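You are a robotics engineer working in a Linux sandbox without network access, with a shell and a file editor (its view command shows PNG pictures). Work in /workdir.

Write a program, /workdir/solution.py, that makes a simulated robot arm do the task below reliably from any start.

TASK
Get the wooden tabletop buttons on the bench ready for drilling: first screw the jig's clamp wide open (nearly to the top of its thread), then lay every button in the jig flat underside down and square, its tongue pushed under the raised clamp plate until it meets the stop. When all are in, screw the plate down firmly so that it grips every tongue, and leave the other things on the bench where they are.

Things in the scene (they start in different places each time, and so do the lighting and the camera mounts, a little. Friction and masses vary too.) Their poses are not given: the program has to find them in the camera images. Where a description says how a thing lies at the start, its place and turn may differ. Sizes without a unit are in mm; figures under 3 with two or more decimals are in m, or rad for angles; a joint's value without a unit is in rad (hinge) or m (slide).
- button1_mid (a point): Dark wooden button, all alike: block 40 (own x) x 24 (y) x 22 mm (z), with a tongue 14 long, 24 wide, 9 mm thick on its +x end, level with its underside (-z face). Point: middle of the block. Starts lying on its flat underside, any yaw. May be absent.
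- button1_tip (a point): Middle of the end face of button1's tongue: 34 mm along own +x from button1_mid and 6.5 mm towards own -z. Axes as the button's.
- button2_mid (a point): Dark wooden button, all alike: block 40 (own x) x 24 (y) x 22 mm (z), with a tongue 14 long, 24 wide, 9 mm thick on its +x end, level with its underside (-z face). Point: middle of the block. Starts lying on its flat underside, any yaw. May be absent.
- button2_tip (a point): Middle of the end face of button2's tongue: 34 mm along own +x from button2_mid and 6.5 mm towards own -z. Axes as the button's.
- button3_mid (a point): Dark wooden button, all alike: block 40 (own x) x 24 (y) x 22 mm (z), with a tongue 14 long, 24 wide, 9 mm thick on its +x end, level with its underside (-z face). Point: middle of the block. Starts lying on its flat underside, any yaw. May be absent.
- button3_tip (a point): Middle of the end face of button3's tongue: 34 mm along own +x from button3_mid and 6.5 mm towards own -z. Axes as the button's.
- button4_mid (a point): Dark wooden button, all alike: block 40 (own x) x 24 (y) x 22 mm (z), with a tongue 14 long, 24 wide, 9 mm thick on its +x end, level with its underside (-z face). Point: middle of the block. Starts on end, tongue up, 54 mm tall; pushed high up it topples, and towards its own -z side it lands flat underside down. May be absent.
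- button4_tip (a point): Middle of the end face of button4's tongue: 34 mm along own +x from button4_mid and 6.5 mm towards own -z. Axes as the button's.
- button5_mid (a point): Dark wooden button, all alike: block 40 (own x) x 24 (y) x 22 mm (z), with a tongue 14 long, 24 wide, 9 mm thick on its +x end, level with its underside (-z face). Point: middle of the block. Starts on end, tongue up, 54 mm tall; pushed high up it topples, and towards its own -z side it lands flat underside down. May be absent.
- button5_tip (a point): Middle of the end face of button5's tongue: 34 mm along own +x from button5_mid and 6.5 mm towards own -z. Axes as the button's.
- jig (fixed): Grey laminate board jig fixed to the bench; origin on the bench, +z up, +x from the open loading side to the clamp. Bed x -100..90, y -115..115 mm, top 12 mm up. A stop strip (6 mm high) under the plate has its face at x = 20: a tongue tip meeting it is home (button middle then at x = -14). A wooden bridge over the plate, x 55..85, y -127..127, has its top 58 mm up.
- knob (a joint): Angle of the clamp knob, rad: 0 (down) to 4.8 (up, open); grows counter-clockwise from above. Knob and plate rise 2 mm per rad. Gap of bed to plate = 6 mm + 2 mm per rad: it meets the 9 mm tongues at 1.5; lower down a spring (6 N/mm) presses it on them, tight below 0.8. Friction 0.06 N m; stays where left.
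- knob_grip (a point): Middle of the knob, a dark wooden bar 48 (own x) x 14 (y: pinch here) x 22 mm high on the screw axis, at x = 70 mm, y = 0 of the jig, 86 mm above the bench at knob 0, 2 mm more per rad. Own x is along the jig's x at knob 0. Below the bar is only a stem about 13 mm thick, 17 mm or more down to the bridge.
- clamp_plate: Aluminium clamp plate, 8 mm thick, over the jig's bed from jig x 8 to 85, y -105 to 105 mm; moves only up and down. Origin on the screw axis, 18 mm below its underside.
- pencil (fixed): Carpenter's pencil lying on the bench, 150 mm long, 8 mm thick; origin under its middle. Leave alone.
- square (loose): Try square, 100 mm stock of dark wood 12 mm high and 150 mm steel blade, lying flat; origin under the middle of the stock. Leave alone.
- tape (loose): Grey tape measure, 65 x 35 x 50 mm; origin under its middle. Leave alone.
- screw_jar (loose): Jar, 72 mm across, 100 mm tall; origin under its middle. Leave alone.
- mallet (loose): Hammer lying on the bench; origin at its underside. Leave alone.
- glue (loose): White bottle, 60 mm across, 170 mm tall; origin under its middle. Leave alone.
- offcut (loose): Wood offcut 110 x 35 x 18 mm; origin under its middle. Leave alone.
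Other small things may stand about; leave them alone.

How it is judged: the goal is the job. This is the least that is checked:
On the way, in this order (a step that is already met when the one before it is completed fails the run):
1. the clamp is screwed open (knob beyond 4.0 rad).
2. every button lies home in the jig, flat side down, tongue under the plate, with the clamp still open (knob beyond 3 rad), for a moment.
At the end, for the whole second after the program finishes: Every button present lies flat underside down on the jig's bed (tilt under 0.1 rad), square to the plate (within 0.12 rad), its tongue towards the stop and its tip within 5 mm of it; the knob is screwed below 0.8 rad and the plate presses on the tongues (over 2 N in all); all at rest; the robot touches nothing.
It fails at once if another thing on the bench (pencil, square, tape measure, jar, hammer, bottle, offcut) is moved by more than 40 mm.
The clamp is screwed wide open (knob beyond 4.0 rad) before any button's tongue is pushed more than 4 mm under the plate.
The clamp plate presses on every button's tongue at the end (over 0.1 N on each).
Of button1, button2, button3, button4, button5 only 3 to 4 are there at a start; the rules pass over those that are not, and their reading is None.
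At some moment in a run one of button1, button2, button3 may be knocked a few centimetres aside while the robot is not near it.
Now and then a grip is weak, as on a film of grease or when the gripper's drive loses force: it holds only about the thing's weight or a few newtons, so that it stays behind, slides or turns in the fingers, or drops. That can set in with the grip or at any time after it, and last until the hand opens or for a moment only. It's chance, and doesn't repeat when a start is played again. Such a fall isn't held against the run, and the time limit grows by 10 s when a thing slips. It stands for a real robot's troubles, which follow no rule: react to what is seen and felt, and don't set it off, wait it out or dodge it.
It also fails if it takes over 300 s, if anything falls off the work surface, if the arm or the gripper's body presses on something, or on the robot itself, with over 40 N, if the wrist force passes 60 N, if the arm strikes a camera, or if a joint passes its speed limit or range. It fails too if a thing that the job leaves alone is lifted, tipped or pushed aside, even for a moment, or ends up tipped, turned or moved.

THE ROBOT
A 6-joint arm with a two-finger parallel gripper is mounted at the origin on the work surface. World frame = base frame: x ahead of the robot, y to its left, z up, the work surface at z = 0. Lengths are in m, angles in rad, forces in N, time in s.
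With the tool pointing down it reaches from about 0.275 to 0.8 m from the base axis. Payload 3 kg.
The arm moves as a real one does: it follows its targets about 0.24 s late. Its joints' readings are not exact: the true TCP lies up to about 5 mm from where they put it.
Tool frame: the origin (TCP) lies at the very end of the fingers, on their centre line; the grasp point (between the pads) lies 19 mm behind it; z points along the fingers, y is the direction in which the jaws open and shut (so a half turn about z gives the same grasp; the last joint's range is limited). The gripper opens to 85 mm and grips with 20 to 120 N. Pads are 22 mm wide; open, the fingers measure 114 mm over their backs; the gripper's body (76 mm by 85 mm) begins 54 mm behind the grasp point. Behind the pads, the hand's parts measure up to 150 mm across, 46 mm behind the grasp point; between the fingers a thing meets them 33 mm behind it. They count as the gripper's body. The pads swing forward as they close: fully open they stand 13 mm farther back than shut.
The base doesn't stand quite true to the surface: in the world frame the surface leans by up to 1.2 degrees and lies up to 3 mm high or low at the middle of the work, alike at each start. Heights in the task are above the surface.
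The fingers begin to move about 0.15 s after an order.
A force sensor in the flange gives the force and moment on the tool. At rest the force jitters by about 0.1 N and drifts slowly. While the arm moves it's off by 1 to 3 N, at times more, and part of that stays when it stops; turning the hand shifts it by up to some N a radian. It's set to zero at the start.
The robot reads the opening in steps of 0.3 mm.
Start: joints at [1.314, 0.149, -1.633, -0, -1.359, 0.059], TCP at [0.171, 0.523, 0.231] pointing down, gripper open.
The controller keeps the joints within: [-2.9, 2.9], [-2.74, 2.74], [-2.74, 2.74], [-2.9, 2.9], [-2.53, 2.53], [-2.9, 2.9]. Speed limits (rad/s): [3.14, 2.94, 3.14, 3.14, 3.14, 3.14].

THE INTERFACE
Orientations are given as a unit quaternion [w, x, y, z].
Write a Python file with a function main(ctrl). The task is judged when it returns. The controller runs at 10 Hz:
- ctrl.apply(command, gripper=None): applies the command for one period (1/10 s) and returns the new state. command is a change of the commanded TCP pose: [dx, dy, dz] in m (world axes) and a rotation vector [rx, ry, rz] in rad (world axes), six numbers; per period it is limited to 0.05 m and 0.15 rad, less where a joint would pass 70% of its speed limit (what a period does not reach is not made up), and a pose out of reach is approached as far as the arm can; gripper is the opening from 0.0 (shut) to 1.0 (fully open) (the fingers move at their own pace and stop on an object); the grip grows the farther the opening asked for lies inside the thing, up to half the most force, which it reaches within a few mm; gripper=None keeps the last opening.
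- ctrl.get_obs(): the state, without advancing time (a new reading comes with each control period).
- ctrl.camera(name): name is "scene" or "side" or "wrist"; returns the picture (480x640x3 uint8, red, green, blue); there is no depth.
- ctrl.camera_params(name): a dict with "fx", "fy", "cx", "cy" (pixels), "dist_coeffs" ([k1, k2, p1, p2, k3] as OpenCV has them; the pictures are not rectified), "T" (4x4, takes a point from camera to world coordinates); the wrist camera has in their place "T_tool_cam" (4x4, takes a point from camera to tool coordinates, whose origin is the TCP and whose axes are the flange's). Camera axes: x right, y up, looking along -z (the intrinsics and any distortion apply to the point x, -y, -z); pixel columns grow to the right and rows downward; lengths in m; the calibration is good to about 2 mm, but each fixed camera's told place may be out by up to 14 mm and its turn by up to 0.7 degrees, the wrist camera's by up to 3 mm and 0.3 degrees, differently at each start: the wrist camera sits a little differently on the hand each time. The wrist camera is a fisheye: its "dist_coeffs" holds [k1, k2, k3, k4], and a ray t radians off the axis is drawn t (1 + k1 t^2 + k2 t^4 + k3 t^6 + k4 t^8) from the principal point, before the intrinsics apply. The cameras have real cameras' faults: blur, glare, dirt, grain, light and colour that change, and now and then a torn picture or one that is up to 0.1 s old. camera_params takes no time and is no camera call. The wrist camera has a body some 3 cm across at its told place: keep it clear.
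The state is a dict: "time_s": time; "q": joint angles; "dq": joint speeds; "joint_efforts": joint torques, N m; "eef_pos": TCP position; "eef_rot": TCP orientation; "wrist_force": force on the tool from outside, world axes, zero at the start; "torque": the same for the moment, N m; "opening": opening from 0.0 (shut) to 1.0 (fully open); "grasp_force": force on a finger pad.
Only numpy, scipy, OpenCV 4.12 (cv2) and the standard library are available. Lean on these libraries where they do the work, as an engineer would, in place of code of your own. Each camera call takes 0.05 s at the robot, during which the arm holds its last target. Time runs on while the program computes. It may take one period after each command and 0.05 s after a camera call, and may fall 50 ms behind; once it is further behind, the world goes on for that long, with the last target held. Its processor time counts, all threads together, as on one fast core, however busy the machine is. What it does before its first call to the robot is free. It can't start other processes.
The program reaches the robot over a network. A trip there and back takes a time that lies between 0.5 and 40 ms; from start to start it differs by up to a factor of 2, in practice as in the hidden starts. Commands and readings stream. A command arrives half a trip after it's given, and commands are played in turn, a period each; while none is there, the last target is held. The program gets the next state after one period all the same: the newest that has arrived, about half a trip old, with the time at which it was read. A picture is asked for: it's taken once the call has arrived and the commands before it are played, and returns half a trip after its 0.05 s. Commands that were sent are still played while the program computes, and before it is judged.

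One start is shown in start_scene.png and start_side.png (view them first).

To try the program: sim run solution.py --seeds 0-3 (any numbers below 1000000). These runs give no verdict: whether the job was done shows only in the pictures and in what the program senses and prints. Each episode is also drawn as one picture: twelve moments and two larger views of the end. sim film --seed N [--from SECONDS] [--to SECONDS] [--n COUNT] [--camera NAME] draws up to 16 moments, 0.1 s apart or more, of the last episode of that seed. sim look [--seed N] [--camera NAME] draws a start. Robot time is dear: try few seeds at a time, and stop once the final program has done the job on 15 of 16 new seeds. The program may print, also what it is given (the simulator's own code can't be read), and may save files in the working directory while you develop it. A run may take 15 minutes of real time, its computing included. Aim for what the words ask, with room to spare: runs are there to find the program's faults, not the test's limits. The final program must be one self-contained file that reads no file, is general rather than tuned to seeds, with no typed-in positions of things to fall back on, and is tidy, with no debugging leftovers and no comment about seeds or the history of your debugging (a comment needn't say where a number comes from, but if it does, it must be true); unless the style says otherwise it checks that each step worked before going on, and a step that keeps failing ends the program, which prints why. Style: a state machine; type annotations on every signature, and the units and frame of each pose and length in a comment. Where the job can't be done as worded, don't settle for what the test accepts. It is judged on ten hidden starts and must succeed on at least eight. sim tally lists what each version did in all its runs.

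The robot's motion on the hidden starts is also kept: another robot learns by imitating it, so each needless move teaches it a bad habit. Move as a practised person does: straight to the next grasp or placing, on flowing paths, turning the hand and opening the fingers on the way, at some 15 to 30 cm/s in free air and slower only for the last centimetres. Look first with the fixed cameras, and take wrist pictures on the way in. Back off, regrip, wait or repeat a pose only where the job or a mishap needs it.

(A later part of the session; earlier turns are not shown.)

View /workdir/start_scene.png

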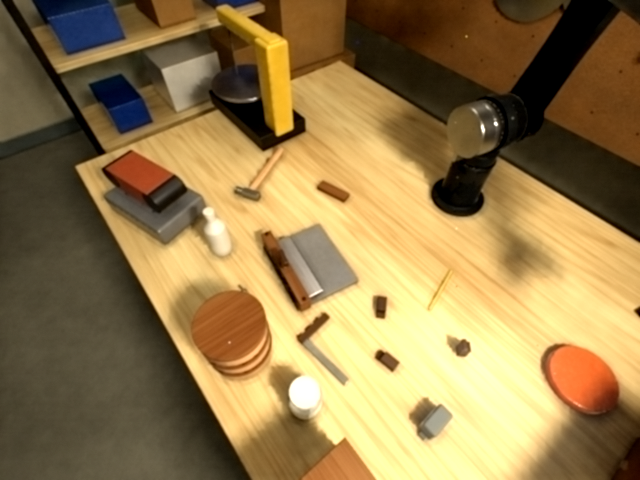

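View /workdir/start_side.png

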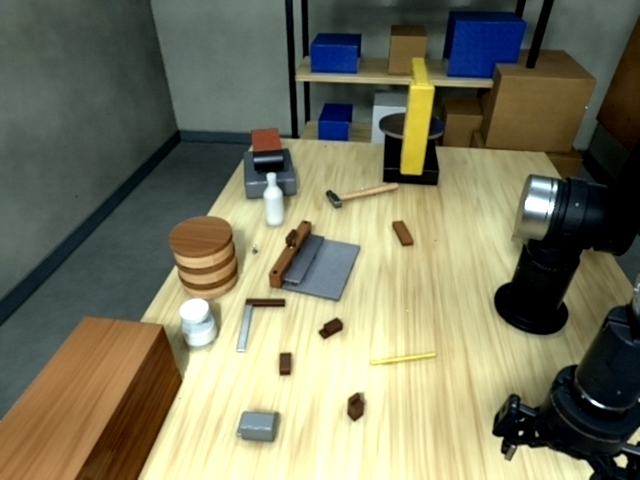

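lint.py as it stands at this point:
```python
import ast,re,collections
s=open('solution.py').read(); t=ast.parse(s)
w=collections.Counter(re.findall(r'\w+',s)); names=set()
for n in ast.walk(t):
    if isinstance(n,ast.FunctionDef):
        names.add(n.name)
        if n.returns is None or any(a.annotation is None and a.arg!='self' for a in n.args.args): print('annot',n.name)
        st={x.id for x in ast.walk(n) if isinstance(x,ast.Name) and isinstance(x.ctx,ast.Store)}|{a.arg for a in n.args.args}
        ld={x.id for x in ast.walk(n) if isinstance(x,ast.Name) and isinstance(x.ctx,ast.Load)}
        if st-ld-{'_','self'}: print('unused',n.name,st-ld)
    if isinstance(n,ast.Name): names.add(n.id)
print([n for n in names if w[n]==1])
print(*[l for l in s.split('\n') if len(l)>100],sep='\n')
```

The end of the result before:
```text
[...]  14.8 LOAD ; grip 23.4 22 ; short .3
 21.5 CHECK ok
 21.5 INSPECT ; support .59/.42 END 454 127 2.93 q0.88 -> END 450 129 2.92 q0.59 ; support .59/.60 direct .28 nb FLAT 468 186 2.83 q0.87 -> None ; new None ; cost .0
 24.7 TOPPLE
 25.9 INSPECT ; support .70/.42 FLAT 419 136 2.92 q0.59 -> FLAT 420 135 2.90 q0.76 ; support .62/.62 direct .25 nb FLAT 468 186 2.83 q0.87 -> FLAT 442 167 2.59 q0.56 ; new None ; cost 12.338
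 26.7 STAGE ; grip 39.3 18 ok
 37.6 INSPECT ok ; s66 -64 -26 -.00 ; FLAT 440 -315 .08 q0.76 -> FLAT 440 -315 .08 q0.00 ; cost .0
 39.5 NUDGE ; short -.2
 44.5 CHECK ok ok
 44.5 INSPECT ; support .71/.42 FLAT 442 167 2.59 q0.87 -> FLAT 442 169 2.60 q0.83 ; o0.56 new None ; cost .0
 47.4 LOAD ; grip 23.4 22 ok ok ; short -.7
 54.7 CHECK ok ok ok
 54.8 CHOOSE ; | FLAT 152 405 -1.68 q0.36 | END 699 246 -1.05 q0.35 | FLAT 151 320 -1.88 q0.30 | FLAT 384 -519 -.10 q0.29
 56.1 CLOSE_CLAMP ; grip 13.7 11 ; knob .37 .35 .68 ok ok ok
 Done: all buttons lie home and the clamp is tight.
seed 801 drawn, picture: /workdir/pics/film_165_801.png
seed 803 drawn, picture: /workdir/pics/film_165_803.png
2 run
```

```bash
cd /workdir && python3 lint.py; wc -l p*.py solution.py; cat p4.py
```

```bash
cd /workdir && cat p3.py; grep -n "def find_overlooked" -A40 p2.py
```

```text
unused find_buttons {'match'}
['getattr', 'topple', 'inspect', 'reseat', 'stage', 'choose', 'open_clamp', 'nudge', 'property', 'set', 'close_clamp', 'main', 'recover']
    spots = open_spots(view, np.repeat(view.eye[:2], 2) + 0.2 * np.array([-1, 1, -1, 1]), jig, known)
    for spot in [each for each in spots if all(other.distance(each) > 70 * MM for other in known)][:3]:
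   369 p1.py
   486 p2.py
   273 p3.py
   816 p4.py
  1924 solution.py
  3868 total
# ------------------------------------------------------------------- the job

KNOB_OPEN, KNOB_OPEN_ENOUGH = 4.55, 4.3     # rad
KNOB_TIGHT, KNOB_TIGHT_ENOUGH = 0.35, 0.62  # rad
KNOB_WIDTH = 14 * MM
KNOB_GAP = 36 * MM          # m between the jaws around the knob
KNOB_HOVER = 0.13           # m, TCP above the bench
LANES = np.array([-78, -26, 26, 78]) * MM   # m, jig y of the buttons' places
LANE_ROOM = 31 * MM         # needed to each side of a lane's middle, for the fingers
GLIDE_X = HOME_X - 50 * MM  # m, jig x at which a carried button starts down to the bed
GLIDE_HEIGHT = 42 * MM      # m, its height above the bed there
ENTRY_X = HOME_X - 18 * MM  # m, jig x at which it is down, its tongue still clear of the plate
SKIM = 1.7 * MM             # m, its height above the bed when it is let go
STOP_FORCE = 2.5            # N that tell the tongue has met the stop
FIRM_SQUEEZE = 1.1 * MM     # m, jaw order inside a thing, for about 22 N
LIGHT_SQUEEZE = 0.5 * MM    # m, for about 12 N: the pads slide before the stiff arm can jam
JAW_SKEW = 0.4              # rad by which the closing jaws may have to turn a button
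DETOUR_COST = 10.0          # of staging a button, against one point of the hand colliding
TIME_LIMIT = 285.0          # s


class State(Enum):
    SURVEY = auto()         # find the jig, the buttons and the clutter
    OPEN_CLAMP = auto()
    CHOOSE = auto()         # settle on the next button
    INSPECT = auto()        # go there and look closely
    TOPPLE = auto()         # push it over onto its underside
    STAGE = auto()          # or take it to the open bed, rolling it if need be
    LOAD = auto()           # lay it in the jig and slide it home
    NUDGE = auto()          # push home a button that lies square on the bed
    RESEAT = auto()         # square up one that has been knocked askew, and drag it to a lane
    CHECK = auto()          # see that all loaded buttons lie home
    RECOVER = auto()        # let go and back off after a mishap
    SEARCH = auto()         # look afresh for buttons that are unaccounted for
    CLOSE_CLAMP = auto()
    DONE = auto()


Tactic = tuple[float, State, Grip]      # cost, the step to take, and the grip it uses
VISIT_LIMITS = {State.SURVEY: 3, State.OPEN_CLAMP: 6, State.CLOSE_CLAMP: 6, State.TOPPLE: 8,
                State.STAGE: 10, State.LOAD: 14, State.SEARCH: 12, State.RECOVER: 12,
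                State.NUDGE: 10, State.RESEAT: 8, State.INSPECT: 40}


class Job:
    """The state machine: each state is the method of its name and returns the next."""

    def __init__(self, ctrl: Any) -> None:
        self.arm = Arm(ctrl)
        self.jig = np.zeros(4)                  # m, rad, bench
        self.knob = np.pi / 2                   # rad; taken to start in its first half turn
        self.jig_as_seen: dict[str, Array] = {}     # its bench pose by each fixed camera
        self.clutter: Clutter
        self.loose: list[Button] = []
        self.seated: list[Button] = []
        self.count = FEWEST_BUTTONS             # buttons known to be there
        self.button: Button | None = None       # the one being dealt with
        self.grip = LOADING_GRIP
        self.decoys = np.zeros((0, 3))          # m, bench: dark spots taken for other things
        self.refuted = np.zeros((0, 3))         # m, bench: those shown to be so by a close look
        self.to_reseat: list[float] = []        # m, jig y of buttons that only look right
        self.reseats = 0                        # since a button was last pushed home
        self.vain_searches = 0
        self.regripping = False                 # a button that slipped where it lay
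        self.neighbour_astray = False           # one near it was not seen at the last close look
        self.interrupted = State.SURVEY         # the step that met the last mishap

    def run(self) -> None:
        state, visits = State.SURVEY, Counter()
        while state is not State.DONE:
            visits[state] += 1
            if visits[state] > VISIT_LIMITS.get(state, np.inf):
                raise Failure(f"step {state.name} keeps failing")
            if self.arm.obs["time_s"] > TIME_LIMIT:
                raise Failure(f"out of time at step {state.name}")
            print('%.1f' % self.arm.obs['time_s'], state.name)  #DBG
            try:
                state = getattr(self, state.name.lower())()
            except Mishap as mishap:
                print(f"{state.name}: {mishap}")
                if state is not State.RECOVER:
                    self.interrupted = state
                state = State.RECOVER

    # ---- states

    def survey(self) -> State:
        arm = self.arm
        arm.calibrate_camera()
        fixed = [arm.look(name) for name in ("scene", "side")]
        poses, support = find_jig(fixed)
        if support < 0.43:
            return State.SURVEY
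        self.jig = np.mean(poses, axis=0)
        self.jig_as_seen = dict(zip(("scene", "side"), poses))
        for view, pose in zip(fixed, poses):
            view.eye += (self.jig - pose)[:3]
        knob, _ = read_knob(fixed, self.jig, self.knob)
        arm.gap_order = KNOB_GAP
        arm.plan(self.knob_lookout(knob, KNOB_OPEN), TRAVEL_SPEED)
        found = find_buttons(fixed, self.jig, [], self.decoys, UPRIGHT, 7, arm.breathe)
        print('   ', self.jig, knob, arm.camera_offset, *found[:5], sep=' | ')  #DBG
        certain = [each for each in found[:MOST_BUTTONS] if not each.doubtful]
        self.clutter = Clutter(fixed, self.jig, certain, arm.breathe)
        self.loose = self.plausible(found, POSSIBLE)[:MOST_BUTTONS]
        self.count = max(self.count, len(certain))
        for button in self.loose:
            button.rough = True
        self.decoys = np.vstack([open_spots(view, WORK_AREA, self.jig, self.loose)
                                 for view in fixed])
        arm.settle(1.5 * MM)
        view, jig = self.pin_down_jig()
        self.correct_map(jig - self.jig)
        self.decoys[:, :2] += (jig - self.jig)[:2]
        self.jig = jig * [1, 1, 0, 1]
        if not self.update_knob(view, jig):
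            self.knob = knob
        return State.OPEN_CLAMP

    def open_clamp(self) -> State:
        self.turn_knob(KNOB_OPEN)
        self.update_knob(*self.look_at_jig(6 * MM))
        return State.CHOOSE if self.knob > KNOB_OPEN_ENOUGH else State.OPEN_CLAMP

    def choose(self) -> State:
        if self.accounted_for() >= self.count:      # a search's long shots are needed no more
            self.loose = [each for each in self.loose if each.rough or not each.unlikely()]
        missing = len(self.loose + self.seated) < self.count
        if missing and (self.vain_searches < 2 or not self.loose):
            return State.SEARCH
        if self.loose:
            self.button = min(self.loose, key=lambda each: (
                not each.on_bed(), self.tactic(each)[0] // DETOUR_COST, each.distance(self.jig)))
            return State.INSPECT
        views = self.fixed_views() if self.count < MOST_BUTTONS else []
        self.travel(at_height(self.knob_hand(self.knob, KNOB_TIGHT), KNOB_HOVER), KNOB_GAP)
        self.find_loose(views, UPRIGHT, 2)
        if not self.loose:
            return State.CLOSE_CLAMP
        self.arm.brake()
        return State.CHOOSE

    def inspect(self) -> State:
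        expected = self.button
        _, _, grip = self.tactic(expected)
        yaw = self.arm.within_wrist(grip.hand(expected.pose))[3]
        back, up = (30 * MM, 78 * MM) if expected.rest is Rest.END else (16 * MM, 58 * MM)
        hover = hand_pose(compose(np.r_[expected.pose[:3], yaw], [-back, 0, up, 0]))
        hover[2] += np.clip(self.intrusion(hover, grip.gap, 12 * MM, expected).max(), 0, 60 * MM)
        self.travel(self.arm.within_wrist(hover), grip.gap, expected)
        self.arm.settle(3 * MM)
        first, second = self.least_supports(expected)
        view = self.arm.look("wrist")
        found = self.locate(view, expected, first)
        if found is None:       # look past glare or dirt from a little farther back
            self.draw_back(25 * MM, 25 * MM)
            self.arm.settle(3 * MM)
            view = self.arm.look("wrist")
            found = self.locate(view, expected, second)
        print('   ', expected, '->', found)  #DBG
        self.loose.remove(expected)
        if found is None and expected.doubtful:
            if not expected.rough:      # one from the survey is left for a later search to judge
                self.refuted = np.vstack([self.refuted, expected.pose[:3]])
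            return State.CHOOSE
        if found is None:
            return State.SEARCH
        if expected.doubtful:
            self.clutter.erase(expected)
        if found.resembles(expected) and expected.rough:
            self.correct_map(found.pose - expected.pose)
        self.button = found
        seated = self.file_button(found)
        if expected.doubtful:
            self.count = max(self.count, self.accounted_for())
        if seated:
            return State.CHOOSE
        if not found.on_bed():
            self.look_around(view)
        _, action, self.grip = self.tactic(found)
        print('    cost', _)  #DBG
        return action if found.distance(expected.pose) < 30 * MM else State.INSPECT

    def topple(self) -> State:
        arm, button = self.arm, self.button
        start, end = [arm.within_wrist(TOPPLE_GRIP.hand(compose(button.pose, [x, 0, 0, 0])))
                      for x in (0.0, TOPPLE_STROKE)]
        self.line_up(start, TOPPLE_GRIP.gap)
        arm.move(start, LIFT_SPEED, overlap=2)
        arm.move(np.r_[end[:3], start[3:]], 0.07, overlap=1)
        button.rest, button.pose = Rest.FLAT, compose(button.pose, TOPPLED)
        return State.INSPECT

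    def stage(self) -> State:
        self.pick_up()
        lane = self.carry_to_bed()
        if lane is None:
            return self.park()
        self.set_down(-80 * MM if self.button.rest is Rest.END else GLIDE_X, lane)
        return State.INSPECT

    def load(self) -> State:
        arm = self.arm
        self.pick_up()
        lane = self.carry_to_bed()
        if lane is None:
            return self.park()
        # Keep moving towards the stop all the way: a joint that reverses sticks, and the hand dips.
        arm.move_warily(self.hand_over(ENTRY_X - 7 * MM, lane, 7 * MM), LIFT_SPEED, overlap=3)
        arm.move_warily(self.hand_over(ENTRY_X, lane, SKIM), 0.035, overlap=3)
        short = self.push_home(lane, SKIM, 2 * MM)
        arm.release(self.grip.width + 10 * MM)
        return self.leave_seat(lane, short)

    def nudge(self) -> State:
        x, y, _ = to_local(self.jig, self.button.pose[:3])
        self.come_down(self.hand_over(x - 9 * MM, y, 0.0), self.grip.gap, creep=0.03)
        short = self.push_home(y, 0.0, 4 * MM)
        self.arm.move(self.hand_over(HOME_X - short - 6 * MM, y, 2 * MM), 0.06, overlap=2)
        return self.leave_seat(y, short)

    def reseat(self) -> State:
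        arm, button, grip = self.arm, self.button, self.grip
        x, y, _ = to_local(self.jig, button.pose[:3])
        self.pick_up(LIGHT_SQUEEZE)
        self.to_reseat = [other for other in self.to_reseat if abs(other - y) > 12 * MM]
        # Stay short of the stop: a dragged button rides up in the pads and could land on it.
        x = min(x, HOME_X - 8 * MM - 2 * max(grip.tips[0], 0))
        if grip in NARROW_GRIPS:
            y = self.free_lane(button)
        else:       # a pair, which the jaws have pressed side to side
            side = np.copysign(12 * MM, grip.tips[1])
            self.grip = replace(grip, turn=0.0, tips=(grip.tips[0], side, grip.tips[2]))
            y = np.clip(y + side, 14 * MM - LANE_LIMIT, LANE_LIMIT - 14 * MM) - side
        arm.move(at_height(arm.goal(), arm.goal()[2] + 1.5 * MM), 0.04, overlap=3)
        arm.move(self.hand_over(x, y, 2 * MM), 0.04)
        arm.settle(1.5 * MM)
        arm.release(grip.width + 9 * MM)
        button.pose = compose(self.jig, [x, y, BED_TOP, 0])
        self.reseats += 1
        arm.move(at_height(arm.goal(), 50 * MM), LIFT_SPEED)
        return State.INSPECT

    def check(self) -> State:
        self.check_seats(*self.look_at_jig(8 * MM), strict=True)
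        return State.CHOOSE

    def recover(self) -> State:
        arm = self.arm
        lost_at = arm.pose()
        arm.release(max(arm.gap(), arm.held_width or 0.0) + 10 * MM)
        hand = arm.goal()
        if self.interrupted in (State.OPEN_CLAMP, State.CLOSE_CLAMP):
            arm.move(at_height(hand, KNOB_HOVER), LIFT_SPEED)
            arm.settle(5 * MM)
            self.update_knob(*self.look_at_jig(6 * MM))
            return self.interrupted
        stayed_behind = self.button in self.loose and np.linalg.norm(
            (lost_at - self.grip.hand(self.button.pose))[:3] * [1, 1, 0.2]) < 12 * MM
        self.regripping = stayed_behind and not self.regripping
        if self.regripping:
            return State.INSPECT
        # Step aside, so that all cameras see the place at a slant.
        aside = np.r_[rot_z(hand[3])[:, 1] * 60 * MM, 0, -hand[4]]
        aside[:2] *= -np.sign(aside[1])
        arm.move(at_height(hand, KNOB_HOVER), LIFT_SPEED, overlap=4)
        arm.move(arm.within_wrist(arm.goal() + aside), TRAVEL_SPEED)
        return State.SEARCH

    def search(self) -> State:
        if self.vain_searches > 3:
            raise Failure(f"only {len(self.seated)} of {self.count} buttons can be found")
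        if self.vain_searches:      # out of the fixed cameras' way, with the bed in full view
            y = (-0.08, 0.0, 0.08)[self.vain_searches - 1]      # m, jig
            self.travel(self.arm.within_wrist(hand_pose(compose(self.jig, [-0.08, y, 0.15, 0]))),
                        FULL_GAP)
        self.arm.settle(3 * MM)
        views = [*self.fixed_views(), self.arm.look("wrist")]
        most = MOST_BUTTONS - len(self.seated) + 2 * self.vain_searches
        self.find_loose(views, list(Rest), most)
        if np.linalg.norm(self.arm.pose()[:2] - self.jig[:2]) < 0.17:
            self.note_bed(self.read_bed(*self.look_at_jig(6 * MM)), views[-1], strict=False)
        complete = len(self.loose + self.seated) >= self.count
        self.vain_searches = 0 if complete else self.vain_searches + 1
        return State.CHOOSE

    def close_clamp(self) -> State:
        self.turn_knob(KNOB_TIGHT)
        self.arm.settle(3 * MM)
        view, jig = self.look_at_jig(6 * MM)
        left_at = self.knob
        self.update_knob(view, jig)
        if self.knob > left_at + 0.25:
< truncated lines 304-546 >
...points)[:, :2]
            for solid in solids:
                top = pose[2] + solid[1, 2]
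                heights = np.maximum(heights, top * inside(local, [solid[:, :2]]))
        return heights

    def intrusion(self, hand: Array, gap: float, margin: float, but: Button) -> Array:
        """How deep (m) points of the hand, widened by `margin` (m), reach into other things."""
        points = underside_points([BODY, CAMERA_BODY, *finger_solids(gap)], margin)
        points = hand_turn(hand).apply(points) + hand[:3]
        return self.skyline(points, but) - points[:, 2]

    def grip_cost(self, button: Button, grip: Grip, pose: Array) -> float:
        """Count of the hand's points that collide as it takes `button` at `pose` (bench).

        More is added if the wrist falls short of the grip's yaw.
        """
        hand = grip.hand(pose)
        reached = self.arm.within_wrist(hand)
        skew = abs(wrap(reached[3] - hand[3]))
        margin = 2 * MM if button.on_bed() else 5 * MM
        return ((self.intrusion(reached, grip.gap, margin, button) > 0).sum()
                + 40.0 * skew * bool(grip.turn) + 1000.0 * (skew > JAW_SKEW))

    def tactic(self, button: Button) -> Tactic:
        """The cheapest next step for a button."""
        pose, lane = button.pose, self.free_lane(button)
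        options = []
        if (button.rest is Rest.FLAT and button.on_bed()
                and abs(wrap(pose[3] - self.jig[3])) < 1.0):
            options = self.tactics_on_bed(button, lane)
        if not options or to_local(self.jig, to_bench(pose, [34 * MM, 0, 0]))[0] < 3 * MM:
            options += [(DETOUR_COST + self.grip_cost(button, grip, pose)
                         + abs(grip.turn) / 2 + abs(wrap(pose[3] + grip.turn - self.arm.goal()[3]))
                         + 100.0 * (lane is None), State.STAGE, grip)
                        for grip in STAGING_GRIPS[button.rest]]
            if button.rest is Rest.FLAT:
                options.append((self.grip_cost(button, LOADING_GRIP, pose)
                                + 100.0 * (lane is None), State.LOAD, LOADING_GRIP))
        if button.rest is Rest.END:
            landing = plane_grid([12 * MM, 70 * MM, -16 * MM, 16 * MM], 4 * MM, 0.0).reshape(-1, 3)
            uneven = abs(self.skyline(to_bench(pose, landing), button) - pose[2]) > MM
            options.append((3.0 * uneven.sum() + self.grip_cost(button, TOPPLE_GRIP, pose)
                            + self.grip_cost(button, LOADING_GRIP, compose(pose, TOPPLED)),
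                            State.TOPPLE, TOPPLE_GRIP))
        return min(options, key=lambda option: option[0])

    def tactics_on_bed(self, button: Button, lane: float | None) -> list[Tactic]:
        """Ways to get a flat button that faces the plate home without lifting it."""
        x, y, _, yaw = relative(self.jig, button.pose)
        # The stop squares up a slight skew, and a lane only serves to leave room for the others.
        skew = min(0.05 + 5 * (HOME_X - x) + 0.03 * self.reseats, 0.15)     # rad
        square = abs(yaw) < skew and abs(y) < LANE_LIMIT and not self.must_reseat(y)
        in_lane = lane is not None and abs(lane - y) < (7 + 5 * self.reseats) * MM
        options = [((0.0 if in_lane else 4.0) if square else 50.0, State.NUDGE, NUDGE_GRIP)]
        if lane is not None and abs(lane - y) < 55 * MM:
            options += [(1.0 + 5.0 * self.grip_cost(button, grip, button.pose),
                         State.RESEAT, grip) for grip in NARROW_GRIPS]
        for other in self.seated + self.loose:
            if other is not button and other.distance(button.pose) < 36 * MM:
                middle = to_local(button.pose, other.pose[:3]) / 2
                pair = Grip(wrap(other.pose[3] - button.pose[3]) / 2, 48 * MM,
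                            (*middle[:2], 11 * MM), play=2 * abs(middle[1]) - 12 * MM)
                options.append((6.0, State.RESEAT, pair))
        return options

    def safe_height(self, start: Array, goal: Array, but: Button | None) -> float:
        """Least TCP height (m) at which the hand and its load clear all between two places."""
        line = np.linspace(start[:3], goal[:3], 25)
        around = plane_grid([-0.08, 0.08, -0.08, 0.08], 10 * MM, 0.0).reshape(-1, 3)
        radius = np.linalg.norm(around, axis=1)
        headroom = np.select([radius < 45 * MM, radius < 82 * MM], [-22 * MM, 35 * MM], np.inf)
        tops = self.skyline((line[:, None] + around).reshape(-1, 3), but).reshape(len(line), -1)
        return min((tops - headroom).max(), KNOB_HOVER)

    def knob_hand(self, knob: float, goal: float) -> Array:
        """Hand pose (bench) on the bar at `knob` that can turn it farthest to `goal` (rad)."""
        hand = hand_pose(knob_pose(self.jig, knob) - [0, 0, 8 * MM, 0])
        middle = self.arm.mid_yaw(hand)
        starts = wrap(hand[3] - middle + np.array([0, np.pi]))
        hand[3] = middle + min(starts[abs(starts) < WRIST_RANGE],
                               key=lambda start: abs(start + goal - knob))
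        return hand

    def knob_lookout(self, knob: float, goal: float) -> Array:
        """Hand pose (bench) above the bar, with all of the bar in the wrist camera's view."""
        hand = at_height(self.knob_hand(knob, goal), KNOB_HOVER)
        return hand_pose(compose(hand, [-20 * MM, 0, 0, 0]))

    # ---- moving

    def travel(self, goal: Array, gap: float | None, but: Button | None = None,
               least: float = 0.0) -> None:
        """Set off for `goal` in an arch at least `least` (m) high; the last stroke stays queued."""
        arm = self.arm
        start = arm.goal()
        height = max(self.safe_height(start, goal, but), least)
        if height > start[2] + 2 * MM:
            arm.move(at_height(start, height), LIFT_SPEED, overlap=3)
        if gap is not None:
            arm.gap_order = gap
        if height > goal[2] + 2 * MM:
            arm.move(at_height(goal, height), TRAVEL_SPEED, overlap=3)
        arm.plan(goal, TRAVEL_SPEED)

    def draw_back(self, back: float, up: float) -> None:
        """Move the upright hand `back` (m) against its heading, and `up` (m)."""
        self.arm.move(hand_pose(compose(self.arm.goal(), [-back, 0, up, 0])), LIFT_SPEED)

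    def line_up(self, hand: Array, gap: float) -> None:
        """Get above `hand` with the jaws at `gap` (m), unless that can be done on the way down."""
        arm = self.arm
        start = arm.goal()
        arm.gap_order = gap
        if (np.linalg.norm((hand - start)[:2]) > 27 * MM or abs(hand - start)[3:].max() > 0.25
                or abs(arm.gap() - gap) > 10 * MM):
            above = hand.copy()
            above[:3] -= hand_turn(hand).apply([0, 0, max(start[2] - hand[2], 0) / np.cos(hand[4])])
            self.travel(above, gap, self.button)
            arm.play(2)

    def come_down(self, hand: Array, gap: float, creep: float | None = None) -> None:
        """Lower the jaws, `gap` (m) apart, around a thing: centred early, slow at the end.

        With a `creep` speed (m/s) they slow down before they could land on a button.
        """
        arm = self.arm
        self.line_up(hand, gap)
        if not hand[4]:
            arm.move(at_height(hand, arm.goal()[2]), TRAVEL_SPEED, overlap=3)
        if creep:
            arm.move_warily(at_height(hand, self.button.pose[2] + 25 * MM), LIFT_SPEED, overlap=1)
        else:
            arm.move_warily(at_height(hand, hand[2] + 8 * MM), LIFT_SPEED, overlap=3)
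        arm.move_warily(hand, creep or 0.05)
        arm.settle(4 * MM)

    def pick_up(self, squeeze: float = FIRM_SQUEEZE) -> None:
        square = self.grip.hand(self.button.pose)
        hand = self.arm.within_wrist(square)
        risky = (self.button.on_bed() or self.regripping or self.neighbour_astray
                 or (self.intrusion(hand, self.grip.gap, 2 * MM, self.button) > 0).any())
        self.come_down(hand, self.grip.gap, creep=0.018 if risky else None)
        self.arm.grip(self.grip.width, squeeze, gently=abs(wrap(square[3] - hand[3])) > 0.1)

    def carry_to_bed(self) -> float | None:
        """Bring the held button over a lane that is seen to be free; return its jig y (m)."""
        arm, button = self.arm, self.button
        x, y, _, yaw = relative(self.jig, button.pose)
        lane = self.free_lane(button)
        if (lane is not None and button.on_bed() and self.grip is LOADING_GRIP
                and abs(y - lane) < 10 * MM and abs(yaw) < 0.4):
            arm.move(at_height(arm.goal(), arm.goal()[2] + 16 * MM), LIFT_SPEED, overlap=1)
            start = self.hand_over(min(x, ENTRY_X - 18 * MM), lane, 16 * MM)
            arm.move(start, LIFT_SPEED, overlap=2)
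            return lane
        aim = lane or 0.0
        skewed = abs(wrap(self.grip.hand(button.pose)[3] - arm.goal()[3])) > 0.04
        self.travel(self.hand_over(GLIDE_X, aim, GLIDE_HEIGHT), None, button,
                    arm.goal()[2] + GLIDE_HEIGHT)
        arm.play(2)
        on_bench = sum(not each.on_bed() for each in self.loose)
        if skewed or on_bench < max(self.count, len(self.seated + self.loose)):
            arm.settle(14 * MM)
            unseen = [to_local(self.jig, each.pose[:3])[1] for each in self.look_past_load(skewed)]
            if any(abs(other - aim) < 95 * MM for other in unseen):     # it may be in the way now
                arm.move(self.hand_over(GLIDE_X - 40 * MM, unseen[0], 2 * GLIDE_HEIGHT),
                         TRAVEL_SPEED)
                arm.settle(3 * MM)
                self.look_past_load(False)
            lane = self.free_lane(button)
        if lane is not None:
            start = self.hand_over(GLIDE_X, lane, GLIDE_HEIGHT)
            if not np.allclose(arm.goal(), start, atol=MM):
                arm.move(start, TRAVEL_SPEED)
        return lane

    def look_past_load(self, skewed: bool) -> list[Button]:
        """Scan the bed with a button in hand; return those on it that cannot be seen.

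        Friction can keep a `skewed` button from squaring up in the jaws, so it is measured.
        """
        view, jig = self.look_at_jig(9 * MM)
        if skewed and self.grip is LOADING_GRIP:
            square = compose(self.arm.pose(), [*np.negative(self.grip.tips), 0])
            pose, support = fit_outline(view, BUTTON[Rest.FLAT], square, [4 * MM, MM, 0, 0.2], MM)
            print('    inhand', relative(square, pose), round(support, 2))  #DBG
            if support > 0.45:
                x, _, _, turn = relative(pose, square)
                self.grip = replace(self.grip, turn=turn, tips=(x, *self.grip.tips[1:]))
        taken = self.grip.hand(np.zeros(4))
        held = hand_turn(taken).inv().apply(BUTTON_CORNERS[self.button.rest] - taken[:3])
        view.hand.append(np.array([held.min(0) - 5 * MM, held.max(0) + 5 * MM]))    # m, tool
        return self.note_bed(self.read_bed(view, jig), view, strict=False, but=self.button)

    def set_down(self, x: float, y: float) -> None:
        """Leave the held button on the bed at jig `x`, `y` (m), and lift the hand off it."""
        arm, button, grip = self.arm, self.button, self.grip
        arm.move(self.hand_over(x, y, GLIDE_HEIGHT), TRAVEL_SPEED, overlap=2)
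        arm.move_warily(self.hand_over(x, y, 8 * MM), LIFT_SPEED, overlap=3)
        arm.move_warily(self.hand_over(x, y, MM), 0.035)
        arm.settle(2 * MM)
        arm.release(grip.gap)
        if grip.lean and button.rest is Rest.BACK:
            button.rest = Rest.LEFT if grip.lean * grip.turn < 0 else Rest.RIGHT
        elif grip.lean:
            button.rest = Rest.FLAT
        button.pose = compose(self.jig, [x, y, BED_TOP, 0])
        self.regripping = False
        arm.move(at_height(arm.goal(), arm.goal()[2] + 45 * MM), LIFT_SPEED, overlap=1)

    def park(self) -> State:
        """With no lane free, leave the held button behind the row until one is cleared."""
        def jig_y(button: Button) -> float:
            return to_local(self.jig, button.pose[:3])[1]

        row = [each for each in self.seated + self.loose
               if each.on_bed() and each is not self.button]
        stray = max(row, key=lambda each: abs(LANES - jig_y(each)).min())
        self.set_down(-74 * MM, -np.copysign(60 * MM, jig_y(stray)))
        if stray in self.seated:
            self.unseat([stray])
        return State.CHOOSE

    def push_home(self, y: float, lift: float, creep: float) -> float:
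        """Slide the button along jig `y`, `lift` over the bed, slowly for the last `creep` (m).

        Returns how far short of home (m) it met resistance.
        """
        arm, home = self.arm, self.hand_over(HOME_X, y, lift)
        if not arm.feel(self.hand_over(HOME_X - creep, y, lift), 0.042, 9.0, overlap=3):
            arm.feel(self.hand_over(HOME_X + 3.5 * MM, y, lift), 0.008, STOP_FORCE)
        print('    short %.1f' % (-to_local(home, arm.pose()[:3])[0] * 1e3))  #DBG
        return -to_local(home, arm.pose()[:3])[0]

    def leave_seat(self, y: float, short: float) -> State:
        """Rise from a button left at jig `y`, `short` of home (m), so the camera sees the row."""
        button = self.button
        self.regripping, self.reseats = False, 0
        self.draw_back(12 * MM, 60 * MM)
        button.pose = compose(self.jig, [HOME_X, y, BED_TOP, 0])
        alone = all(each is button or each.distance(button.pose) > 38 * MM
                    for each in self.seated + self.loose)
        if alone and 7 * MM < short < 17 * MM:
            if self.grip is not NUDGE_GRIP:     # it may only have been held tilted
                button.pose = compose(button.pose, [-short, 0, 0, 0])
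                self.grip = NUDGE_GRIP
                return State.NUDGE
            print("A button has met the plate with its back end; turning it round.")
            button.pose[3] += np.pi
            self.grip = LOADING_GRIP
            return State.LOAD
        self.loose.remove(button)
        self.seated.append(button)
        self.arm.settle(10 * MM)
        return State.CHECK

    def turn_knob(self, goal: float) -> None:
        """Take the bar, screw it to `goal` (rad) or as far as the wrist goes, and let go."""
        arm = self.arm
        start, hand = self.knob, self.knob_hand(self.knob, goal)
        arm.play(2)
        self.come_down(hand, KNOB_GAP)
        arm.grip(KNOB_WIDTH, LIGHT_SQUEEZE)
        middle = arm.mid_yaw(hand)
        turn = np.clip(hand[3] + goal - start, middle - WRIST_RANGE, middle + WRIST_RANGE) - hand[3]
        try:
            arm.move(arm.goal() + [0, 0, SCREW_LEAD * turn, turn, 0], LIFT_SPEED)
            arm.settle(3 * MM)
        finally:
            self.knob = start + arm.pose()[3] - hand[3]
        arm.release(KNOB_GAP)
        arm.move(at_height(arm.goal(), KNOB_HOVER), LIFT_SPEED)


def main(ctrl: Any) -> None:
    try:
        Job(ctrl).run()
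        print("Done: all buttons lie home and the clamp is tight.")
    except Failure as failure:
        print(f"Stopped: {failure}.")
```

```text
# ----------------------------------------------------------------------- arm

PERIOD = 0.1            # s
TRAVEL_SPEED = 0.27     # m/s in free air
LIFT_SPEED = 0.18       # m/s up from and down to a thing
TURN_SPEED = 1.35       # rad/s of the hand
WRIST_SPEED = 1.8       # rad/s of the last joint
WRIST_RANGE = 2.86      # rad each way, of the last joint
BUMP_FORCE = 36.0       # N
RAMP = np.array([1, 2, 2, 1]) / 6       # eases the start and the end of a stroke


class Failure(Exception):
    """The job cannot go on."""


class Mishap(Exception):
    """A step went wrong in a way that a fresh look can mend."""


def hand_pose(pose: Array, lean: float = 0.0) -> Array:
    return np.r_[pose, lean]


def hand_turn(hand: Array) -> Rotation:
    """Tool axes in the bench frame."""
    return Rotation.from_euler("ZYX", [hand[3], hand[4], np.pi])


def at_height(hand: Array, z: float) -> Array:
    return np.r_[hand[:2], z, hand[3:]]


class Arm:
    """Hand motion as eased strokes that may overlap, with watch kept on force and grip."""

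    def __init__(self, ctrl: Any) -> None:
        self.ctrl = ctrl
        self.obs = ctrl.get_obs()
        x, y, _ = self.obs["eef_pos"]
        joints = self.obs["q"]
        self.side_offset = x * np.sin(joints[0]) - y * np.cos(joints[0])    # m off the arm's plane
        self.target = np.array([0, 0, 0, joints[0] - joints[5], 0])         # hand pose as ordered
        self.target = self.pose()
        self.queue = np.zeros((0, 5))           # changes of the hand pose to come, one per period
        self.gap_order = FULL_GAP               # m
        self.held_width: float | None = None    # m, of what the jaws must keep hold of
        self.camera_offset = np.zeros(3)        # m, tool

    def tool(self) -> tuple[Rotation, Array]:
        """Measured tool axes and TCP (m) in the bench frame."""
        level = BENCH_TILT.inv()
        return (level * Rotation.from_quat(self.obs["eef_rot"], scalar_first=True),
                level.apply(self.obs["eef_pos"] - BENCH_ORIGIN))

    def pose(self) -> Array:
        turn, place = self.tool()
        yaw, lean, _ = turn.as_euler("ZYX")
        return np.r_[place, self.target[3] + wrap(yaw - self.target[3]), lean]

    def goal(self) -> Array:
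        return self.target + self.queue.sum(0)

    def gap(self) -> float:
        return self.obs["opening"] * FULL_GAP

    def force(self) -> Array:
        return np.array(self.obs["wrist_force"])

    def mid_yaw(self, place: Array) -> float:
        """The hand's yaw (rad) at `place` (m, bench) with the last joint in mid range."""
        return np.arctan2(place[1], place[0]) + self.side_offset / np.hypot(*place[:2])

    def within_wrist(self, hand: Array) -> Array:
        """The hand pose nearest to `hand` that the last joint's range allows.

        Where either end of the range is about as near, the joint stays on its side.
        """
        middle, limit = self.mid_yaw(hand), WRIST_RANGE - 0.7 * abs(hand[4])
        now = self.goal()[3] - self.mid_yaw(self.goal())
        bias = 0.1 * np.sign(now) * (abs(now) > 2.0)
        turn = np.clip(bias + wrap(hand[3] - middle - bias), -limit, limit)
        return np.r_[hand[:3], middle + turn, hand[4]]

    def plan(self, goal: Array, speed: float) -> None:
        """Lay a stroke to `goal` at `speed` (m/s) over what is left of the earlier ones."""
        start = self.goal()
        change = goal - start
        wrist = self.mid_yaw(goal) - self.mid_yaw(start) - change[3]
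        seconds = max(np.linalg.norm(change[:3]) / speed, abs(wrist) / WRIST_SPEED, PERIOD,
                      np.hypot(change[3], 1.6 * change[4]) / TURN_SPEED)
        seconds *= 1 + max(abs(start[4]), abs(goal[4])) / 2     # leaning works the wrist harder
        count = int(np.ceil(seconds / PERIOD))
        stroke = np.outer(np.convolve(np.ones(count) / count, RAMP), change)
        self.queue = np.pad(self.queue, ((0, max(len(stroke) - len(self.queue), 0)), (0, 0)))
        self.queue[:len(stroke)] += stroke

    def step(self) -> None:
        """Play one period."""
        change, self.queue = self.queue[:1].sum(0), self.queue[1:]
        turn = hand_turn(self.target + change) * hand_turn(self.target).inv()
        command = BENCH_TILT.apply([change[:3], turn.as_rotvec()]).ravel()
        before = np.linalg.norm(self.force())
        self.obs = self.ctrl.apply(command, self.gap_order / FULL_GAP)
        self.target = self.target + change
        LOG.append(np.r_[self.obs['time_s'], self.target, self.pose(), self.force(), self.obs['torque'][2], self.gap(), self.obs['grasp_force']])  #DBG
        if before <= BUMP_FORCE < np.linalg.norm(self.force()):
            self.halt()
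            raise Mishap("the hand met something")
        if self.grip_lost():
            self.brake()
            raise Mishap("the grip slipped")

    def grip_lost(self) -> bool:
        """Whether the held thing has left the jaws or has turned and prised them apart."""
        if self.held_width is None:
            return False
        excess = self.gap() - self.held_width
        return excess > 2.8 * MM or (excess < -0.7 * MM and self.obs["grasp_force"] < 1.0)

    def breathe(self) -> None:
        """Keep a stroke going during a long computation."""
        if len(self.queue):
            self.step()

    def play(self, overlap: int = 0) -> None:
        """Play the strokes but for the last `overlap` periods, which blend into the next."""
        while len(self.queue) > overlap:
            self.step()

    def move(self, goal: Array, speed: float, overlap: int = 0) -> None:
        self.plan(goal, speed)
        self.play(overlap)

    def brake(self) -> None:
        """Cut the strokes short, easing to a stop."""
        self.queue = self.queue[:3] * np.array([[0.75], [0.5], [0.25]])[:len(self.queue)]

    def halt(self) -> None:
        """Drop all strokes and call the target back to where the lagging arm is."""
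        self.queue = np.tile((self.pose() - self.target) * [1, 1, 1, 0, 0], (2, 1)) * [[0.7], [0.3]]

    def settle(self, tolerance: float) -> None:
        """Let the arm catch up to within `tolerance` (m) of the end of its strokes."""
        self.play()
        for _ in range(9 if self.held_width is None else 5):
            if np.linalg.norm((self.pose() - self.target) * [1, 1, 1, 0.1, 0.1]) < tolerance:
                return
            self.step()
        if self.held_width is None and np.linalg.norm(self.force()) < BUMP_FORCE / 2:
            self.make_up()

    def make_up(self) -> None:
        """Order again what the controller has dropped at a joint's speed or range limit."""
        turn, place = self.tool()
        shortfall = [self.target[:3] - place, (hand_turn(self.target) * turn.inv()).as_rotvec()]
        print('    MAKEUP', shortfall)  #DBG
        for share in (*RAMP, 0, 0, 0):
            self.obs = self.ctrl.apply(share * BENCH_TILT.apply(shortfall).ravel())

    def feel(self, goal: Array, speed: float, limit: float, overlap: int = 0) -> bool:
        """Like `move`, but stop and return True if more than `limit` (N) resists."""
        way = (goal - self.goal())[:3]
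        way /= np.linalg.norm(way)
        start = self.force()
        self.plan(goal, speed)
        while len(self.queue) > overlap:
            self.step()
            if (start - self.force()) @ way > limit:
                self.halt()
                return True
        return False

    def move_warily(self, goal: Array, speed: float, overlap: int = 0) -> None:
        """Like `move`, where things are near but none should be in the way."""
        if self.feel(goal, speed, 12.0, overlap):
            raise Mishap("something is in the way")

    def grip(self, width: float, squeeze: float, gently: bool = False) -> None:
        """Close the jaws `squeeze` (m) inside a thing `width` (m) wide, and check the hold."""
        while gently and self.gap_order > width + 2 * MM:
            self.gap_order = min(self.gap_order - 2 * MM, width + 7 * MM)
            self.step()
        self.gap_order = width - squeeze
        for count in range(12):
            before = self.gap()
            self.step()
            if count >= 2 and abs(self.gap() - before) < 0.5 * MM and self.gap() < width + MM:
                break
        print('    grip %.1f %.0f' % (self.gap() * 1e3, self.obs['grasp_force']))  #DBG
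        if not -3 * MM < self.gap() - width < MM:
            raise Mishap(f"the jaws closed to {self.gap() / MM:.1f} mm, not {width / MM:.0f} mm")
        self.held_width = width

    def release(self, gap: float) -> None:
        """Open the jaws to `gap` (m), waiting only until they are nearly there."""
        self.held_width = None
        self.gap_order = min(gap, FULL_GAP)
        for _ in range(8):
            self.step()
            if self.gap() > self.gap_order - 5 * MM:
                break

    def look(self, camera: str) -> View:
        image, params = self.ctrl.camera(camera), self.ctrl.camera_params(camera)
        self.obs = self.ctrl.get_obs()
        turn, place = self.tool()
        return View(image, params, turn.as_matrix(), place + turn.apply(self.camera_offset),
                    self.gap())

    def calibrate_camera(self) -> None:
        self.camera_offset = wrist_camera_offset(self.ctrl.camera("wrist"),
                                                 self.ctrl.camera_params("wrist"))


# --------------------------------------------------------------------- grips

ROLL_LEAN = 0.6         # rad each way, to roll a button over one edge


@dataclass(frozen=True)
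class Grip:
    turn: float                         # rad, the hand's yaw in the button frame
    width: float                        # m between the pads
    tips: tuple[float, float, float]    # m, button frame, of the fingers' ends
    lean: float = 0.0                   # rad when picking up; reversed when setting down
    play: float = 16 * MM               # m by which the jaws are wider as they come down

    @property
    def gap(self) -> float:
        return self.width + self.play

    def hand(self, button: Array) -> Array:
        """Hand pose (m, rad, bench) on a button at the bench pose `button`."""
        hand = hand_pose(compose(button, [*self.tips, self.turn]), self.lean)
        pad_setback = 13 * MM * (self.width / FULL_GAP) ** 3
        hand[:3] += hand_turn(hand).apply([0, 0, pad_setback])
        return hand


def rolling_grips(side: int) -> list[Grip]:
    """Grips by the ends that roll a button to its left (+1) or right (-1)."""
    return [Grip(way * np.pi / 2, 54 * MM, (7 * MM, 0, 10 * MM), -way * side * ROLL_LEAN)
            for way in (1, -1)]


LOADING_GRIP = Grip(0.0, 24 * MM, (0, 0, 5 * MM))
# Grips for a button between its neighbours on the bed: at the middle, or at the back end.
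NARROW_GRIPS = [Grip(0.0, 24 * MM, (x * MM, 0, 11 * MM), play=8 * MM) for x in (0, -16, -24)]
# Grips that take a button to the jig's open bed, if it can't be dealt with where it is.
STAGING_GRIPS = {
    Rest.FLAT: [Grip(way * np.pi / 2, 40 * MM, (0, 0, 12 * MM)) for way in (1, -1)],
    Rest.END: [Grip(0.0, 24 * MM, (0, 0, 22 * MM)),
               *[Grip(way * np.pi / 2, 22 * MM, (0, 0, 22 * MM)) for way in (1, -1)]],
    Rest.LEFT: rolling_grips(1),
    Rest.RIGHT: rolling_grips(-1),
    Rest.BACK: rolling_grips(1) + rolling_grips(-1),
}
# The shut fingers behind the tongue of a button on end, and the push (m) that topples it.
TOPPLE_GRIP = Grip(0.0, 0.0, (-22 * MM, 0, 46 * MM), play=6 * MM)
TOPPLE_STROKE = 41 * MM
TOPPLED = (31 * MM, 0.0, 0.0, 0.0)      # where it lands (m, rad, its frame when on end)
# The nearly shut fingers against the back end of a flat button.
NUDGE_GRIP = Grip(0.0, 0.0, (-31 * MM, 0, 8 * MM), play=6 * MM)


def underside_points(solids: Sequence[Array], margin: float) -> Array:
    """Points (m, tool) on the hand's forward faces, widened by `margin` (m)."""
    faces = [plane_grid([low[0] - margin, high[0] + margin, low[1] - margin, high[1] + margin],
                        4 * MM, high[2]) for low, high in solids]
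    return np.vstack([face.reshape(-1, 3) for face in faces])


277:def find_overlooked(view: View, jig: Array, known: Sequence[Button]) -> Button | None:
278-    """A button that a wrist picture shows clearly, too far from the `known` to be one of them."""
279-    spots = open_spots(view, np.repeat(view.eye[:2], 2) + 0.2 * np.array([-1, 1, -1, 1]), jig, known)
280-    for spot in [each for each in spots if all(other.distance(each) > 70 * MM for other in known)][:3]:
281-        if floor_under(spot, jig) == 0 and patch_length(view, spot) < 75 * MM:
282-            button = identify([sight(view, spot, 0.0, UPRIGHT)])
283-            print('    o%.2f' % button.quality, end='')  #DBG
284-            if button.quality > 0.6 and refine(view, button) > max(0.55, 1.25 - button.quality):
285-                return replace(button, quality=LIKELY, doubtful=True)
286-    return None
287-
288-
289-def lies_home(pose: Array) -> bool:
290-    """Whether a flat button at `pose` (m, rad, jig frame) is square to the stop and against it."""
291-    return (abs(pose[0] - HOME_X) < 2.5 * MM and abs(pose[3]) < 0.07
292-            and abs(pose[1]) < LANE_LIMIT + 3 * MM)
293-
294-
295-def cast(eye: Array, points: Array, z: float) -> Array:
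296-    """Points carried along their lines of sight from `eye` to height `z` (m, all in one frame)."""
297-    return eye + (points - eye) * (z - eye[2]) / (points - eye)[..., 2:]
298-
299-
300-def cover_patches(raster: Array, eye: Array, area: Array, edges: Array, over_bed: Array,
301-                  headings: Array) -> tuple[float, list[Array]]:
302-    """Explain the evidence on a 1 mm raster (m, jig) seen from `eye` one flat button at a time.
303-
304-    Returns the total score and the buttons' poses (m, rad, jig frame).
305-    """
306-    half, play = 46, 22         # cells: half a silhouette's picture, and its search range
307-    reach = half + play
308-
309-    def trial(heading: float) -> tuple[float, float, tuple[int, int], Array]:
310-        """Best score at a heading near the current patch, with its shift and corners (cells)."""
311-        middle = raster[row, column]
312-        model = to_bench(np.r_[middle[:2], BED_TOP, heading], BUTTON_CORNERS[Rest.FLAT])
313-        cells = (cast(eye, model, middle[2]) - middle)[:, :2] / MM
314-        shape = np.float32(silhouette(cells, 2 * half + 1) / 255)
315-        _, score, _, shift = cv2.minMaxLoc(cv2.matchTemplate(evidence, shape, cv2.TM_CCORR))
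316-        return score - 200 * min(abs(heading), 1.0) ** 2, heading, shift, cells
317-
```

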